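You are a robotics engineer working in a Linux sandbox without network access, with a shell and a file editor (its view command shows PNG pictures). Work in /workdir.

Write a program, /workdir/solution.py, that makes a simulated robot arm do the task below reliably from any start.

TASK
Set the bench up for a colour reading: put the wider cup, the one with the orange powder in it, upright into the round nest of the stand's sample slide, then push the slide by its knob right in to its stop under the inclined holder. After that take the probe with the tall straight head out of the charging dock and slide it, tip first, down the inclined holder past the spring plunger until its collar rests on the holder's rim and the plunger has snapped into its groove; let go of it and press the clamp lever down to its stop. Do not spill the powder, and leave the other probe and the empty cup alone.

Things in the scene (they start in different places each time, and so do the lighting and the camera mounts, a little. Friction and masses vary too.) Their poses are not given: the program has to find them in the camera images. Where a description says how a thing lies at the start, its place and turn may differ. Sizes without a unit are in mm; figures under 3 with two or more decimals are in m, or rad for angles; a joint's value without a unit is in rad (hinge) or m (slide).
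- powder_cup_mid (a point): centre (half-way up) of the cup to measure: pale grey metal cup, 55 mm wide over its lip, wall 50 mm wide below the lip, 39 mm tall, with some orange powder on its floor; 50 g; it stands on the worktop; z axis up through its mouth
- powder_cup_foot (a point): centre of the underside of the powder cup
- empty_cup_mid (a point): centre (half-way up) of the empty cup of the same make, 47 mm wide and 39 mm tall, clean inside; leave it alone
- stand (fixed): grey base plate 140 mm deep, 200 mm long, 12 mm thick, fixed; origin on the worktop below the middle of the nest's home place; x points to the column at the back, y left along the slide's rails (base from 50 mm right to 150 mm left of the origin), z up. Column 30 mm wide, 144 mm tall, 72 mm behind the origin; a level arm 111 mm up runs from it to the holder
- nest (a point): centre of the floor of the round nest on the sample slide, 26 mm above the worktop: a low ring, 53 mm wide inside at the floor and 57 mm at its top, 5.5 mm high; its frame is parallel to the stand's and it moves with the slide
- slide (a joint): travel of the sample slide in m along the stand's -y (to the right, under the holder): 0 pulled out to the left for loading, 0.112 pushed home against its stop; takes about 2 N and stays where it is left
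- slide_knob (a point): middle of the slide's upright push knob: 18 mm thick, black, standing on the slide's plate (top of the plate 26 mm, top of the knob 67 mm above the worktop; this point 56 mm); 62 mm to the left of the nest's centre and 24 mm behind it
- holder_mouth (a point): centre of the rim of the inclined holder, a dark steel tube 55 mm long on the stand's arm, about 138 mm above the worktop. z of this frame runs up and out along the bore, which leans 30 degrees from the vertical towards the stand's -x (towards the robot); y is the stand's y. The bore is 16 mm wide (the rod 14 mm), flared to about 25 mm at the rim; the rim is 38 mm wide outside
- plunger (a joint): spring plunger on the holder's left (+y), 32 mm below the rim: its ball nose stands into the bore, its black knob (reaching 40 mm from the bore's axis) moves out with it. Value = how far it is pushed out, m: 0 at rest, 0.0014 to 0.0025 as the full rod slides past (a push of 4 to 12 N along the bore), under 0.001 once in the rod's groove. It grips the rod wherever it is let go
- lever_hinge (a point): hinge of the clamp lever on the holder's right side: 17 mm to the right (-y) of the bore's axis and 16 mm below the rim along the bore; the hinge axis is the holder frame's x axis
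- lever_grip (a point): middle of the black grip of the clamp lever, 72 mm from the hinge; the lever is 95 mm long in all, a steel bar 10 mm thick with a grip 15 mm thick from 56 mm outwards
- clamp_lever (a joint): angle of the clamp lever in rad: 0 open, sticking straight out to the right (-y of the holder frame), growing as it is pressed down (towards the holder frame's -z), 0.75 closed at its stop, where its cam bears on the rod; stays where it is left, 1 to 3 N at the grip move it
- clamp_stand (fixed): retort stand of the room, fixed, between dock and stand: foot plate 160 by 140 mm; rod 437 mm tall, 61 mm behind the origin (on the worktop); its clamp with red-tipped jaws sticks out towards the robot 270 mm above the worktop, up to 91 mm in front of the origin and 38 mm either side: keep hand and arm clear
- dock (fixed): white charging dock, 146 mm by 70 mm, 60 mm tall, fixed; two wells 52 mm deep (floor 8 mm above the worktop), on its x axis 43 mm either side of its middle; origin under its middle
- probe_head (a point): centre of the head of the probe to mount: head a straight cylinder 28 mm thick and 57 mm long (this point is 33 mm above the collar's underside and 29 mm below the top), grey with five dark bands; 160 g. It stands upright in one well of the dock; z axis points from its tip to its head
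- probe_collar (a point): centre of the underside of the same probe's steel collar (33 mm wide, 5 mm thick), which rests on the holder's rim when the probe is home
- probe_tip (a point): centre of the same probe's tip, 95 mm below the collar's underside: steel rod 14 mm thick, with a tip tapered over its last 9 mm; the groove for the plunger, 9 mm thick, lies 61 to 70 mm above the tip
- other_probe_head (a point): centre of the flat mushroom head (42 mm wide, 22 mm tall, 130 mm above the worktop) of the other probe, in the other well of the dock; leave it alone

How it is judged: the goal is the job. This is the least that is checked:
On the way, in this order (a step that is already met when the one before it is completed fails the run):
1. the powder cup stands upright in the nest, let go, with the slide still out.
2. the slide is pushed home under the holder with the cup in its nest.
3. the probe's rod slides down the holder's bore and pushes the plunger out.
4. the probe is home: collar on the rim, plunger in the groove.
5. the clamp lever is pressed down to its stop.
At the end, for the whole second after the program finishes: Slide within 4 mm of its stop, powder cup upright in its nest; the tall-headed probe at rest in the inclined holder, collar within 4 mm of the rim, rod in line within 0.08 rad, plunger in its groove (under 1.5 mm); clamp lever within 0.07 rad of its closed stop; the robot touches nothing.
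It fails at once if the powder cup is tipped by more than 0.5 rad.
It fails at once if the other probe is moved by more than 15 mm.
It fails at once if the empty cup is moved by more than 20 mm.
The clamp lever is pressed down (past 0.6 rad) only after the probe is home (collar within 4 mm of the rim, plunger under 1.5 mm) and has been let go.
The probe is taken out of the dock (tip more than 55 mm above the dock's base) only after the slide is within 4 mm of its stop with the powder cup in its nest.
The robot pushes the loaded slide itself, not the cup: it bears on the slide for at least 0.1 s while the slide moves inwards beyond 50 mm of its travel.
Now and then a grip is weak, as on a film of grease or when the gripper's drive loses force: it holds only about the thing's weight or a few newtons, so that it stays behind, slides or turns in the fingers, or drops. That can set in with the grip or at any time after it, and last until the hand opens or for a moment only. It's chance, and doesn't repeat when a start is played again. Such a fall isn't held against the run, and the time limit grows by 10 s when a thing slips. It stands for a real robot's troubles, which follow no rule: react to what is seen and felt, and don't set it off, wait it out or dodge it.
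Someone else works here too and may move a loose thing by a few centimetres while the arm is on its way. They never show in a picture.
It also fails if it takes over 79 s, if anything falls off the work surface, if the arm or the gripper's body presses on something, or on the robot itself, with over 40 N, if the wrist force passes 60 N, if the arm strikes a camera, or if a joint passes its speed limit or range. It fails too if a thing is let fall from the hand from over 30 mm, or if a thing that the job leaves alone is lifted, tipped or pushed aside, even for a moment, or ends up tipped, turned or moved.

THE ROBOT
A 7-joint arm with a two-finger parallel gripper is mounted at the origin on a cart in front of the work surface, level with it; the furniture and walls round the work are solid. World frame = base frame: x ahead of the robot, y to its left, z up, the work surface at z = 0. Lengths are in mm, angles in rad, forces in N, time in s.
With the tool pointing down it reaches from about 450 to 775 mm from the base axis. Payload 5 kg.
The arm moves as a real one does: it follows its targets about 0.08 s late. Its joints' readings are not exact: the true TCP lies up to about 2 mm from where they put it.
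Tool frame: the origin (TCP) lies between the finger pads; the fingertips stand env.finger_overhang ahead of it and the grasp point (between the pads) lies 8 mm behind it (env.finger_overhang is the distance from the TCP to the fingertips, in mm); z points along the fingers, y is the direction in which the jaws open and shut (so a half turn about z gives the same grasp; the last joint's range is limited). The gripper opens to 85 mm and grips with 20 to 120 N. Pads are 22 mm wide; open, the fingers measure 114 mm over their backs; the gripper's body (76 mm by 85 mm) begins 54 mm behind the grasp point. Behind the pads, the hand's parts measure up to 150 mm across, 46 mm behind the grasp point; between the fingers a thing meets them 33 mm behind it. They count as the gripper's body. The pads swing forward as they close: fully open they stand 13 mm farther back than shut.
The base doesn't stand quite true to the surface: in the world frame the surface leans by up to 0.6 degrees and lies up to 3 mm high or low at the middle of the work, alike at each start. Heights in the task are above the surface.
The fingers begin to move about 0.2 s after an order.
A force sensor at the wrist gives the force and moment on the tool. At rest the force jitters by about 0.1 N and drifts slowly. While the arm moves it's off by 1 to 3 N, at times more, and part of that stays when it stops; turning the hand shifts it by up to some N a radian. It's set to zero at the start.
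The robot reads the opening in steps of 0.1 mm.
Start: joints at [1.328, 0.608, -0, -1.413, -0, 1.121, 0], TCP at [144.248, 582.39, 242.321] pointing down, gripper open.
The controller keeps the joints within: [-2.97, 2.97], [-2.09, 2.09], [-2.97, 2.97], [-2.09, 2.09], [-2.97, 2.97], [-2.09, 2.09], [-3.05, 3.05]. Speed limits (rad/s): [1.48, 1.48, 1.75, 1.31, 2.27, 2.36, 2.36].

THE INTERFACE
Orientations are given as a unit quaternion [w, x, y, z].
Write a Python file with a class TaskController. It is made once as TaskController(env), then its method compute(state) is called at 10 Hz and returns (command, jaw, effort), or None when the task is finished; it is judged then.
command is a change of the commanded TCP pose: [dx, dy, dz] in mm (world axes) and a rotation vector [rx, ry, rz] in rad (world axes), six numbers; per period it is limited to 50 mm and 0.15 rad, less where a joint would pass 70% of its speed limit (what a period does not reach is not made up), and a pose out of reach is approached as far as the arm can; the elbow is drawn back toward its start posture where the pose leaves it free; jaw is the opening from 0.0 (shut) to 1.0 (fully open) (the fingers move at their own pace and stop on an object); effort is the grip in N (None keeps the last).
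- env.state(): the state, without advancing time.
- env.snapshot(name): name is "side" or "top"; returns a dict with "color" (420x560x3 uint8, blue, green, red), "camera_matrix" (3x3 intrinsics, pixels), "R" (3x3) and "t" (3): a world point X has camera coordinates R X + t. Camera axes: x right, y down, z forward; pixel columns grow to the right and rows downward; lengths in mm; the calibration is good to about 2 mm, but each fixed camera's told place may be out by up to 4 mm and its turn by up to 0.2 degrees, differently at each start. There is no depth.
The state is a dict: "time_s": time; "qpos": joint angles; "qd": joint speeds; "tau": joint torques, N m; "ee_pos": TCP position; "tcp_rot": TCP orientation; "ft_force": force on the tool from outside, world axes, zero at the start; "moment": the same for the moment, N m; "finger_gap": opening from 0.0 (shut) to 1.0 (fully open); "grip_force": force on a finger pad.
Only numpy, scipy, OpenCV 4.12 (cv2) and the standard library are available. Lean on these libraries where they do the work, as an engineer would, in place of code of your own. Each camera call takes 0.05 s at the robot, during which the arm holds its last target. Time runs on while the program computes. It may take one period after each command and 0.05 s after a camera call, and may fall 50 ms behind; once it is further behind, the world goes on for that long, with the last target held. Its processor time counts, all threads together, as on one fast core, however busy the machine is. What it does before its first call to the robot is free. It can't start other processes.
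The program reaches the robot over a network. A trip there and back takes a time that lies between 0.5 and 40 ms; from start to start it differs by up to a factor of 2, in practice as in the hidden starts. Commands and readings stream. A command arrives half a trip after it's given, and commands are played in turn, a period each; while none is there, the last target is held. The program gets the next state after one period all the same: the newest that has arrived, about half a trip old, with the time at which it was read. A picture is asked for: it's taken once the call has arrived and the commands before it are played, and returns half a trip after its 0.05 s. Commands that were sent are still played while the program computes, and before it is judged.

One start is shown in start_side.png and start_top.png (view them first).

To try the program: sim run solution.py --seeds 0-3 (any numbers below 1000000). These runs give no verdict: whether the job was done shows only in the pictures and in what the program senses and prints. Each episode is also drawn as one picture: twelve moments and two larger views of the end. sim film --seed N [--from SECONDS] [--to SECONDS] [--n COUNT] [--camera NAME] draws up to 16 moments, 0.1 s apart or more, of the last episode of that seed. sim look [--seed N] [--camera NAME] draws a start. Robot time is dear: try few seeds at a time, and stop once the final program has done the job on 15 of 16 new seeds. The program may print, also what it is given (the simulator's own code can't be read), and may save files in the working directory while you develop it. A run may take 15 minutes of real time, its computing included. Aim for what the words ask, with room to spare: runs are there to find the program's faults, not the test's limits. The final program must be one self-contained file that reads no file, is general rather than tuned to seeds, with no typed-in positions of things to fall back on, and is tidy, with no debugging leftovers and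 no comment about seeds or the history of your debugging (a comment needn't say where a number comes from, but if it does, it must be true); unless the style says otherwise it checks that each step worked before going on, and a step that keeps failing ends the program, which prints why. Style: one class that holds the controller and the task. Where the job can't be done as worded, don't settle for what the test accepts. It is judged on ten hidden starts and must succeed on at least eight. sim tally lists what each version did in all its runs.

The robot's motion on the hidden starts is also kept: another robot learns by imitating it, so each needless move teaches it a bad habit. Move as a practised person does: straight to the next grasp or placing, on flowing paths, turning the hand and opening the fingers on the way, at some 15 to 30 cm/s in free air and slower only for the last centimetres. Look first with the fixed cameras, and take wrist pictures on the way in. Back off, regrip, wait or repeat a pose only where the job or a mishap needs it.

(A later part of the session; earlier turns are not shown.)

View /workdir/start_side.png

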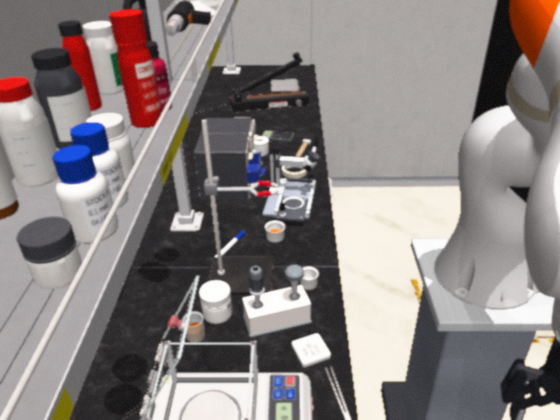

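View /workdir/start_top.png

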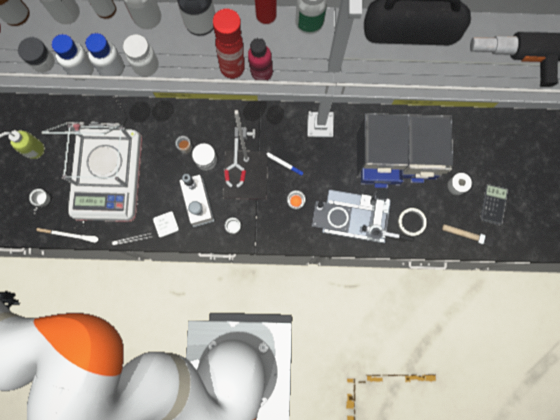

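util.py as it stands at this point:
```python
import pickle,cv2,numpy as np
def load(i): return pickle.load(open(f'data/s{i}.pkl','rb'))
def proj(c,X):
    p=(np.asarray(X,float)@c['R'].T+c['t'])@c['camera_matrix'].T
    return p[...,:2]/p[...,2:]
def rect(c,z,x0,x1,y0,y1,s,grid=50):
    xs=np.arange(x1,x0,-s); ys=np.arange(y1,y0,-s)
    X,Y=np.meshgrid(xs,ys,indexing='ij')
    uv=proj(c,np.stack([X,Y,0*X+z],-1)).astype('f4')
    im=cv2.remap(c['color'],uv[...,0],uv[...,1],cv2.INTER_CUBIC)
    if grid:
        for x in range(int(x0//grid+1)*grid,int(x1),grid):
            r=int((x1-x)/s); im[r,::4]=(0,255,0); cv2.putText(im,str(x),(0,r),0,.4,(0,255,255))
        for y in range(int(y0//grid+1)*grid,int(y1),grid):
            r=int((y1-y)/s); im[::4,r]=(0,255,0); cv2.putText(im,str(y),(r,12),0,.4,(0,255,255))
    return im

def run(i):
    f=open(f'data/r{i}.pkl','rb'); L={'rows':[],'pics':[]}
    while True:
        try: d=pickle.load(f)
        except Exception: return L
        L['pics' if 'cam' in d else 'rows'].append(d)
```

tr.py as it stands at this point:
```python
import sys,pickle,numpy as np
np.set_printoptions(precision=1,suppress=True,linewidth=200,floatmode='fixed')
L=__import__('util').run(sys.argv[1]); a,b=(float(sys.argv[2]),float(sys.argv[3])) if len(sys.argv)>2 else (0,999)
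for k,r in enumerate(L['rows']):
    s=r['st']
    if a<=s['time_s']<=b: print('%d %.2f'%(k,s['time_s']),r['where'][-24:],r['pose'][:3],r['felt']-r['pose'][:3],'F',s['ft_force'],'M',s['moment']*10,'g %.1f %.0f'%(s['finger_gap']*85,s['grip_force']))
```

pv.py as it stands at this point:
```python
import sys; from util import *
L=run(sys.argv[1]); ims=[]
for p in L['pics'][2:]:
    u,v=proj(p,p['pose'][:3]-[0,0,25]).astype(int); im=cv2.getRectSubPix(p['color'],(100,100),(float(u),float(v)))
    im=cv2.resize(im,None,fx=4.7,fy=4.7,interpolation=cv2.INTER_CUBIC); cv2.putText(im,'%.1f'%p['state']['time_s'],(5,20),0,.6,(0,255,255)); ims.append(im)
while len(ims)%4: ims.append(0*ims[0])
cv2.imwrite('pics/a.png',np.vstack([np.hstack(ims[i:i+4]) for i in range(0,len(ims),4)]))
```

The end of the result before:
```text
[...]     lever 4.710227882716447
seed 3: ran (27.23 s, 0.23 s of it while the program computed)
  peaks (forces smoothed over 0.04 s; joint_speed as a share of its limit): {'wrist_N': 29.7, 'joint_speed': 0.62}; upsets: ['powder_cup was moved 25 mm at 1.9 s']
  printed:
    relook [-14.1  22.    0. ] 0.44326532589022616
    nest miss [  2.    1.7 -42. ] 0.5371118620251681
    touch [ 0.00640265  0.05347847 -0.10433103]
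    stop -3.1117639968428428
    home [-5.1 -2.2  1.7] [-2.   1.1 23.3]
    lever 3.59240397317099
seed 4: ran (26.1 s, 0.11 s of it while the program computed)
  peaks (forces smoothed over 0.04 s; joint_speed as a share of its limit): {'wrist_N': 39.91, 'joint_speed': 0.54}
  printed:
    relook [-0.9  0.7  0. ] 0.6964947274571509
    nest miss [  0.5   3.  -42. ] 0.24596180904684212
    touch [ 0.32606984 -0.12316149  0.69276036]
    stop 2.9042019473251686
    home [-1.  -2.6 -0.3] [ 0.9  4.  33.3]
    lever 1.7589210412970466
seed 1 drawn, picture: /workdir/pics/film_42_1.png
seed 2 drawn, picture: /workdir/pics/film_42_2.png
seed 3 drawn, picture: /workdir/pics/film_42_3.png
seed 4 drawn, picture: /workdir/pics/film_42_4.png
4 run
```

```bash
cd /workdir; cat > pv.py <<'E'
import sys; from util import *
rows=[]
for sd in sys.argv[1:]:
  L=run(sd); ims=[]
  for p in L['pics'][2:8]:
    u,v=proj(p,p['pose'][:3]-[0,0,45]).astype(int); im=cv2.getRectSubPix(p['color'],(80,90),(float(u),float(v)))
    im=cv2.resize(im,None,fx=4,fy=4,interpolation=cv2.INTER_CUBIC); cv2.putText(im,sd+' %.1f'%p['state']['time_s'],(5,20),0,.6,(0,255,255)); ims.append(im)
  while len(ims)<6: ims.append(0*ims[0])
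  rows.append(np.hstack(ims))
cv2.imwrite('pics/a.png',np.vstack(rows))
E
python pv.py 1 2 3 4; python tr.py 2 | grep -E 'insert|lever|mount_probe/(grip|rel)|slide/feel' | cut -c1-150
```

View /workdir/pics/a.png

View /workdir/pics/film_42_2.png

```text
94 9.77 push_slide/feel [ 525.5 -214.2   64.0] [0.8 5.3 0.0] F [ 1.5 -0.1 -0.6] M [ 2.3 -3.1  0.1] g -0.0 1
95 9.87 push_slide/feel [ 525.3 -215.6   64.0] [0.5 2.9 0.0] F [ 1.5  1.1 -0.5] M [ 2.5 -3.1  0.1] g -0.0 1
96 9.97 push_slide/feel [ 525.1 -217.0   64.0] [0.5 2.8 0.0] F [ 1.4  1.2 -0.1] M [ 3.0 -3.0  0.1] g -0.0 1
97 10.07 push_slide/feel [ 524.9 -218.4   64.0] [0.5 2.8 0.0] F [ 1.5  1.4 -0.1] M [ 3.0 -2.9  0.1] g -0.0 1
98 10.17 push_slide/feel [ 524.7 -219.7   64.0] [0.5 2.8 0.0] F [ 1.7  1.4 -0.4] M [ 3.0 -3.0  0.1] g -0.0 1
99 10.27 push_slide/feel [ 524.5 -221.1   64.0] [0.5 2.8 0.0] F [ 1.8  1.2 -0.7] M [ 3.0 -3.2  0.1] g -0.0 1
100 10.37 push_slide/feel [ 524.3 -222.5   64.0] [0.5 2.8 0.0] F [ 1.6  1.3 -0.4] M [ 2.9 -3.1  0.1] g -0.0 1
101 10.47 push_slide/feel [ 524.1 -223.9   64.0] [0.5 2.8 0.0] F [ 1.5  1.5 -0.6] M [ 3.0 -3.3  0.0] g -0.0 1
102 10.57 push_slide/feel [ 524.0 -225.3   64.0] [0.5 2.8 0.0] F [ 1.6  1.5 -0.7] M [ 2.9 -3.2  0.1] g -0.0 1
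103 10.67 push_slide/feel [ 523.8 -226.7   64.0] [0.5 2.8 0.0] F [ 2.0  1.8 -0.8] M [ 3.0 -3.2  0.1] g -0.0 1
104 10.77 push_slide/feel [ 523.6 -228.1   64.0] [0.5 2.8 0.0] F [ 1.9  1.4 -0.5] M [ 2.9 -3.2  0.1] g -0.0 1
105 10.87 push_slide/feel [ 523.4 -229.5   64.0] [0.5 2.8 0.0] F [ 1.5  1.3 -0.6] M [ 3.0 -3.2  0.1] g -0.0 1
106 10.97 push_slide/feel [ 523.2 -230.8   64.0] [0.5 2.8 0.0] F [ 1.7  1.6 -0.6] M [ 2.9 -3.3  0.1] g -0.0 1
107 11.07 push_slide/feel [ 523.0 -232.2   64.0] [0.5 2.8 0.0] F [ 1.7  2.1 -0.3] M [ 5.8 -4.3  0.1] g -0.0 2
136 13.97 mount_probe/grip/hold [629.5 248.0 143.0] [-1.0 -0.6  3.8] F [-0.8 -0.2 -1.1] M [-1.4  2.5 -0.1] g 52.0 0
137 14.07 mount_probe/grip/hold [629.5 248.0 143.0] [-0.2 -0.1  0.3] F [-0.3 -0.7 -0.7] M [-1.4  2.5 -0.1] g 52.0 0
138 14.17 mount_probe/grip/hold [629.5 248.0 143.0] [-0.0 -0.0 -0.0] F [-0.4 -0.7  0.1] M [-1.4  2.4 -0.1] g 52.0 0
139 14.27 mount_probe/grip/hold [629.5 248.0 143.0] [-0.0 -0.0 -0.0] F [-0.6 -0.5 -0.0] M [-1.4  2.4 -0.2] g 41.2 0
186 18.97 mount_probe/insert [ 363.5 -289.4  274.8] [-2.8  0.4  4.6] F [-0.3  1.8 -2.5] M [0.4 3.9 0.2] g 26.9 35
187 19.13 mount_probe/insert [ 367.1 -289.9  268.5] [-5.7  0.7  9.8] F [-1.0  1.2 -0.8] M [0.2 4.2 0.1] g 26.9 35
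188 19.23 mount_probe/insert [ 369.9 -290.3  263.7] [-5.9  0.8 10.4] F [-0.9  0.9 -1.0] M [0.3 4.1 0.2] g 26.9 35
189 19.33 mount_probe/insert [ 372.0 -290.6  260.0] [-4.7  0.7  8.3] F [-0.6  1.2 -2.0] M [0.4 3.9 0.2] g 26.9 35
190 19.43 mount_probe/insert [ 373.5 -290.8  257.2] [-3.7  0.5  6.3] F [-0.7  1.7 -2.4] M [0.4 4.0 0.1] g 26.9 35
191 19.53 mount_probe/insert [ 375.0 -291.0  254.7] [-3.0  0.5  5.1] F [-0.6  1.2 -1.9] M [0.4 3.9 0.2] g 26.9 35
192 19.63 mount_probe/insert [ 376.4 -291.2  252.3] [-2.8  0.4  4.8] F [-0.6  1.0 -1.7] M [0.4 4.0 0.2] g 26.9 35
193 19.73 mount_probe/insert [ 377.7 -291.4  249.9] [-2.7  0.4  4.6] F [-0.8  1.1 -1.4] M [0.4 4.0 0.2] g 26.9 35
194 19.83 mount_probe/insert [ 379.0 -291.5  247.6] [-2.6  0.5  4.3] F [-3.6  1.5 -0.7] M [ 1.4 11.7  0.2] g 26.9 35
195 19.93 mount_probe/insert [ 379.8 -291.7  245.7] [-2.3  0.5  3.8] F [-5.6  1.9 -0.8] M [ 1.8 18.3 -0.1] g 26.9 35
196 20.03 mount_probe/insert [ 380.6 -291.9  243.9] [-2.0  0.4  3.4] F [-6.5  0.6  0.3] M [-1.8 19.3 -1.4] g 26.9 35
197 20.13 mount_probe/insert [ 381.3 -292.2  242.1] [-1.8  0.4  3.3] F [-6.8 -0.0  0.2] M [-4.2 20.4 -2.3] g 26.9 35
198 20.23 mount_probe/insert [ 382.3 -292.4  240.1] [-2.0  0.4  3.6] F [-4.6 -0.2 -2.4] M [-5.1 17.8 -2.5] g 26.9 35
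199 20.33 mount_probe/insert [ 383.2 -292.7  238.0] [-2.1  0.5  3.8] F [-6.2 -0.6 -0.0] M [-4.9 19.3 -2.6] g 26.9 35
200 20.43 mount_probe/insert [ 384.1 -293.0  235.9] [-2.1  0.5  3.8] F [-5.2 -0.9 -2.6] M [-6.2 18.4 -3.0] g 26.9 35
201 20.53 mount_probe/insert [ 385.1 -293.4  233.7] [-2.2  0.5  4.0] F [-4.9 -0.8 -3.0] M [-6.0 18.4 -2.9] g 26.9 35
202 20.63 mount_probe/insert [ 386.4 -293.6  231.1] [-2.5  0.5  4.5] F [-5.1  0.1 -2.4] M [-4.7 17.9 -2.3] g 26.9 35
203 20.73 mount_probe/insert [ 387.6 -294.0  228.4] [-2.7  0.5  4.9] F [-5.2  0.1 -2.7] M [-3.5 17.5 -1.9] g 26.9 35
204 20.83 mount_probe/insert [ 389.0 -294.3  225.5] [-2.9  0.6  5.2] F [-5.2  0.3 -2.6] M [-2.6 17.3 -1.6] g 26.9 35
205 20.93 mount_probe/insert [ 390.7 -294.6  222.1] [-3.3  0.6  5.9] F [-4.7  0.7 -2.5] M [-1.7 17.1 -1.2] g 26.9 35
206 21.03 mount_probe/insert [ 392.5 -294.9  218.6] [-3.6  0.7  6.4] F [-6.0  0.2 -0.1] M [-5.6 18.4 -2.7] g 26.9 35
207 21.13 mount_probe/insert [ 393.8 -295.3  215.9] [-3.2  0.5  5.9] F [-7.1 -1.4  0.1] M [-7.4 19.9 -3.4] g 26.9 36
208 21.23 mount_probe/insert [ 395.0 -295.7  213.0] [-2.9  0.5  5.3] F [-6.6 -0.3 -1.7] M [-7.2 19.6 -3.4] g 26.9 35
209 21.33 mount_probe/insert [ 396.5 -296.0  210.0] [-3.0  0.6  5.5] F [-6.5 -0.0 -0.9] M [-5.3 19.6 -2.6] g 26.9 35
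210 21.43 mount_probe/insert [ 397.9 -296.4  206.9] [-3.1  0.6  5.7] F [-6.6  0.2 -1.1] M [-3.1 19.7 -1.8] g 26.9 35
211 21.53 mount_probe/insert [ 399.4 -296.7  203.8] [-3.2  0.6  5.7] F [-7.1  1.2 -0.6] M [-0.6 20.1 -1.0] g 26.9 35
212 21.63 mount_probe/insert [ 400.6 -296.9  201.0] [-3.0  0.6  5.4] F [-8.8  1.9  0.6] M [ 1.4 21.2 -0.2] g 26.9 35
213 21.73 mount_probe/insert [ 401.8 -297.1  198.3] [-2.8  0.6  5.1] F [-9.8  2.5  2.2] M [ 3.1 22.3  0.4] g 26.9 35
214 21.83 mount_probe/insert [ 402.9 -297.3  195.6] [-2.7  0.6  5.0] F [-10.4   2.2   2.8] M [ 4.2 23.3  0.7] g 26.9 35
215 21.93 mount_probe/insert [ 404.0 -297.5  192.9] [-2.7  0.6  4.9] F [-10.2   2.6   2.6] M [ 4.9 21.9  1.1] g 26.9 35
216 22.03 mount_probe/insert [ 405.9 -297.7  189.3] [-3.3  0.6  5.9] F [-7.4  2.6  2.3] M [ 4.5 16.6  1.2] g 26.9 35
217 22.13 mount_probe/insert [ 408.2 -298.0  185.0] [-4.3  0.7  7.3] F [-6.0  2.5  3.2] M [ 4.4 13.1  1.3] g 26.9 35
218 22.23 mount_probe/insert [ 410.2 -298.3  181.4] [-4.4  0.7  7.4] F [-5.4  2.2  2.7] M [ 4.1 12.4  1.3] g 26.9 35
219 22.33 mount_probe/insert [ 411.7 -298.5  178.7] [-3.6  0.6  6.0] F [-5.4  2.4  2.5] M [ 4.1 13.4  1.2] g 26.9 35
220 22.43 mount_probe/insert [ 411.9 -298.5  177.5] [-2.1  0.5  3.6] F [-10.4   3.3   1.6] M [ 6.1 22.0  1.5] g 26.9 35
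221 22.53 mount_probe/insert [ 412.0 -298.5  176.4] [-1.1  0.4  2.1] F [-10.3   3.2   1.2] M [ 5.6 22.3  1.3] g 26.9 35
222 22.63 mount_probe/insert [ 412.3 -298.6  175.3] [-0.9  0.3  1.8] F [-8.8  3.3  1.8] M [ 5.6 18.4  1.4] g 26.9 35
223 22.73 mount_probe/insert [ 412.7 -298.6  174.3] [-1.0  0.3  1.9] F [-6.8  3.0  1.3] M [ 4.8 14.3  1.4] g 26.9 35
224 22.83 mount_probe/insert [ 413.0 -298.6  173.4] [-1.0  0.3  1.7] F [-5.4  2.9  0.0] M [ 4.5 11.4  1.5] g 26.9 35
225 22.93 mount_probe/insert [ 413.3 -298.6  172.7] [-0.9  0.3  1.4] F [-4.3  2.7  0.6] M [4.6 9.6 1.6] g 26.9 35
226 23.03 mount_probe/insert [ 413.7 -298.7  172.0] [-0.9  0.3  1.2] F [-3.1  2.5 -1.1] M [3.7 8.1 1.2] g 26.9 35
227 23.13 mount_probe/insert [ 414.0 -298.7  171.3] [-0.9  0.3  1.2] F [-3.3  2.5 -0.4] M [4.1 7.7 1.4] g 26.9 35
228 23.23 mount_probe/insert [ 414.4 -298.8  170.6] [-0.9  0.3  1.2] F [-3.9  3.0  1.5] M [4.5 8.6 1.5] g 26.9 35
229 23.33 mount_probe/release [ 413.7 -298.6  171.3] [0.0 0.0 0.0] F [-23.2   8.3  33.0] M [12.8 27.1  3.7] g 26.9 38
230 23.43 mount_probe/release/hold [ 413.7 -298.6  171.3] [-0.0 -0.1 -0.1] F [-25.5   8.8  36.8] M [14.4 28.7  4.2] g 26.9 38
231 23.53 mount_probe/release/hold [ 413.7 -298.6  171.3] [-0.2  0.0  0.1] F [-10.2   4.0  12.9] M [ 6.6 13.0  2.0] g 26.9 36
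232 23.63 press_lever/travel [ 412.8 -298.5  174.4] [ 0.8 -0.1 -3.1] F [-0.9  1.3  0.4] M [0.3 2.8 0.1] g 37.6 0
233 23.73 press_lever/travel [ 410.4 -298.1  183.5] [  3.1  -0.4 -11.6] F [-0.2  1.6 -0.1] M [0.4 2.7 0.2] g 49.7 0
234 23.83 press_lever/travel [ 406.5 -297.6  198.1] [  5.8  -0.7 -22.3] F [-0.3  0.9 -0.8] M [0.2 2.9 0.1] g 50.0 0
235 23.93 press_lever/travel [ 402.4 -297.1  213.8] [  7.5  -0.8 -28.6] F [-1.1  0.7 -1.8] M [0.2 2.9 0.2] g 50.0 0
236 24.03 press_lever/travel [ 398.8 -301.1  229.5] [  7.5   3.6 -30.1] F [-0.8  0.5 -1.0] M [0.3 2.8 0.1] g 50.0 0
237 24.13 press_lever/travel [ 396.5 -311.3  241.1] [  5.8  13.5 -26.2] F [0.5 2.8 0.7] M [0.9 2.7 0.3] g 50.0 0
238 24.23 press_lever/travel [ 395.5 -322.8  243.3] [  3.5  20.4 -13.6] F [-0.6  3.1  1.5] M [0.9 2.8 0.3] g 50.0 0
239 24.33 press_lever/travel [ 395.3 -337.2  236.3] [ 1.4 25.0  3.7] F [-1.3  1.4  2.6] M [-0.3  3.0  0.2] g 39.3 0
240 24.43 press_lever/travel [ 395.8 -353.0  223.1] [-0.1 28.9 18.4] F [-0.7  2.0  2.0] M [-0.6  3.2  0.3] g 24.4 0
241 24.53 press_lever/travel [ 396.5 -367.2  208.5] [-0.9 28.9 26.0] F [-0.9  1.1  3.0] M [-1.5  3.6  0.2] g 9.3 0
242 24.63 press_lever/travel [ 397.8 -380.3  193.2] [-1.8 26.5 28.5] F [-0.8  0.2  0.2] M [-2.7  4.3  0.0] g 0.0 0
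243 24.73 press_lever/travel [ 400.1 -391.5  177.6] [-3.3 23.5 29.5] F [-0.9 -0.2 -0.7] M [-3.4  4.7  0.0] g 0.0 0
244 24.83 press_lever/travel [ 404.7 -397.0  164.4] [-6.6 16.0 27.5] F [-1.6  1.6  0.2] M [-4.2  5.3 -0.1] g 0.0 0
245 24.93 press_lever/travel [ 409.1 -398.1  156.2] [-8.5  6.6 20.5] F [-2.4 -0.1 -0.9] M [-5.1  6.1 -0.2] g 0.0 0
246 25.03 press_lever/travel [ 410.7 -398.3  153.4] [-6.0  1.5 10.7] F [-1.8  0.3 -1.5] M [-5.4  6.0 -0.2] g 0.0 0
247 25.13 press_lever [ 412.0 -399.3  150.8] [-3.3  1.3  5.6] F [-0.3  0.9 -0.8] M [-4.8  5.6 -0.0] g 0.0 0
248 25.30 press_lever [ 415.6 -401.3  144.3] [-4.7  2.7  8.6] F [-1.3  1.4  0.5] M [-4.4  5.5  0.1] g 0.0 0
249 25.40 press_lever [ 419.6 -402.5  137.2] [-7.0  2.9 12.7] F [-1.4  1.4  1.3] M [-4.2  5.5  0.2] g 0.0 0
250 25.50 press_lever [ 423.7 -402.9  130.0] [-7.7  1.6 13.7] F [-2.0  1.9  2.0] M [-2.2  4.9  1.3] g -0.0 0
251 25.60 press_lever [ 427.9 -402.4  122.9] [-8.0 -0.0 13.8] F [-1.5  1.3  2.0] M [-2.6  4.8  0.9] g -0.0 0
252 25.70 press_lever [ 432.1 -401.0  115.9] [-8.1 -1.7 13.6] F [-1.7  1.4  2.2] M [-2.7  4.9  0.9] g -0.0 0
253 25.80 press_lever [ 436.4 -398.7  109.2] [-8.2 -3.4 13.2] F [-1.8  1.6  1.7] M [-2.8  4.9  0.9] g -0.0 0
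254 25.90 press_lever [ 440.2 -395.9  103.2] [-7.8 -4.8 12.3] F [-1.2  0.9  1.4] M [-2.7  4.9  0.9] g -0.0 0
255 26.00 press_lever [ 441.8 -394.6  100.9] [-5.1 -3.8  7.9] F [-1.1  1.2  1.8] M [-2.7  4.8  0.8] g -0.0 1
256 26.10 press_lever/feel [ 442.2 -394.0  100.3] [-2.1 -1.8  3.2] F [-0.9  1.1  1.6] M [-3.0  4.6  0.5] g 0.0 1
257 26.20 press_lever/feel [ 442.6 -393.5   99.8] [-0.9 -1.0  1.3] F [-1.3  1.3  1.4] M [-2.9  4.6  0.6] g 0.0 0
258 26.30 press_lever/feel [ 443.0 -392.9   99.2] [-0.8 -1.2  1.3] F [-6.9 -1.3 10.0] M [0.4 4.4 2.8] g 0.0 5
259 26.40 press_lever/line [ 441.9 -394.4  100.7] [ 0.6  0.6 -0.7] F [-12.6  -3.8  17.9] M [3.3 5.0 4.9] g 0.0 10
260 26.50 press_lever/line [ 438.6 -398.9  105.3] [ 3.9  5.1 -5.2] F [-12.4  -3.1  17.6] M [4.1 5.2 5.4] g 0.0 10
261 26.60 press_lever/line [ 433.7 -405.7  112.1] [  7.6  10.6 -10.5] F [-0.6  1.9 -0.5] M [-4.3  5.5  0.2] g 0.0 0
262 26.70 press_lever/line [ 430.5 -410.2  116.7] [  7.6  10.6 -10.6] F [-0.7  2.0 -0.7] M [-4.3  5.5  0.1] g 0.0 0
263 26.80 press_lever/line [ 429.4 -411.7  118.2] [ 4.3  5.9 -6.0] F [-1.4  0.4  1.4] M [-4.7  5.6  0.1] g 0.0 0
```

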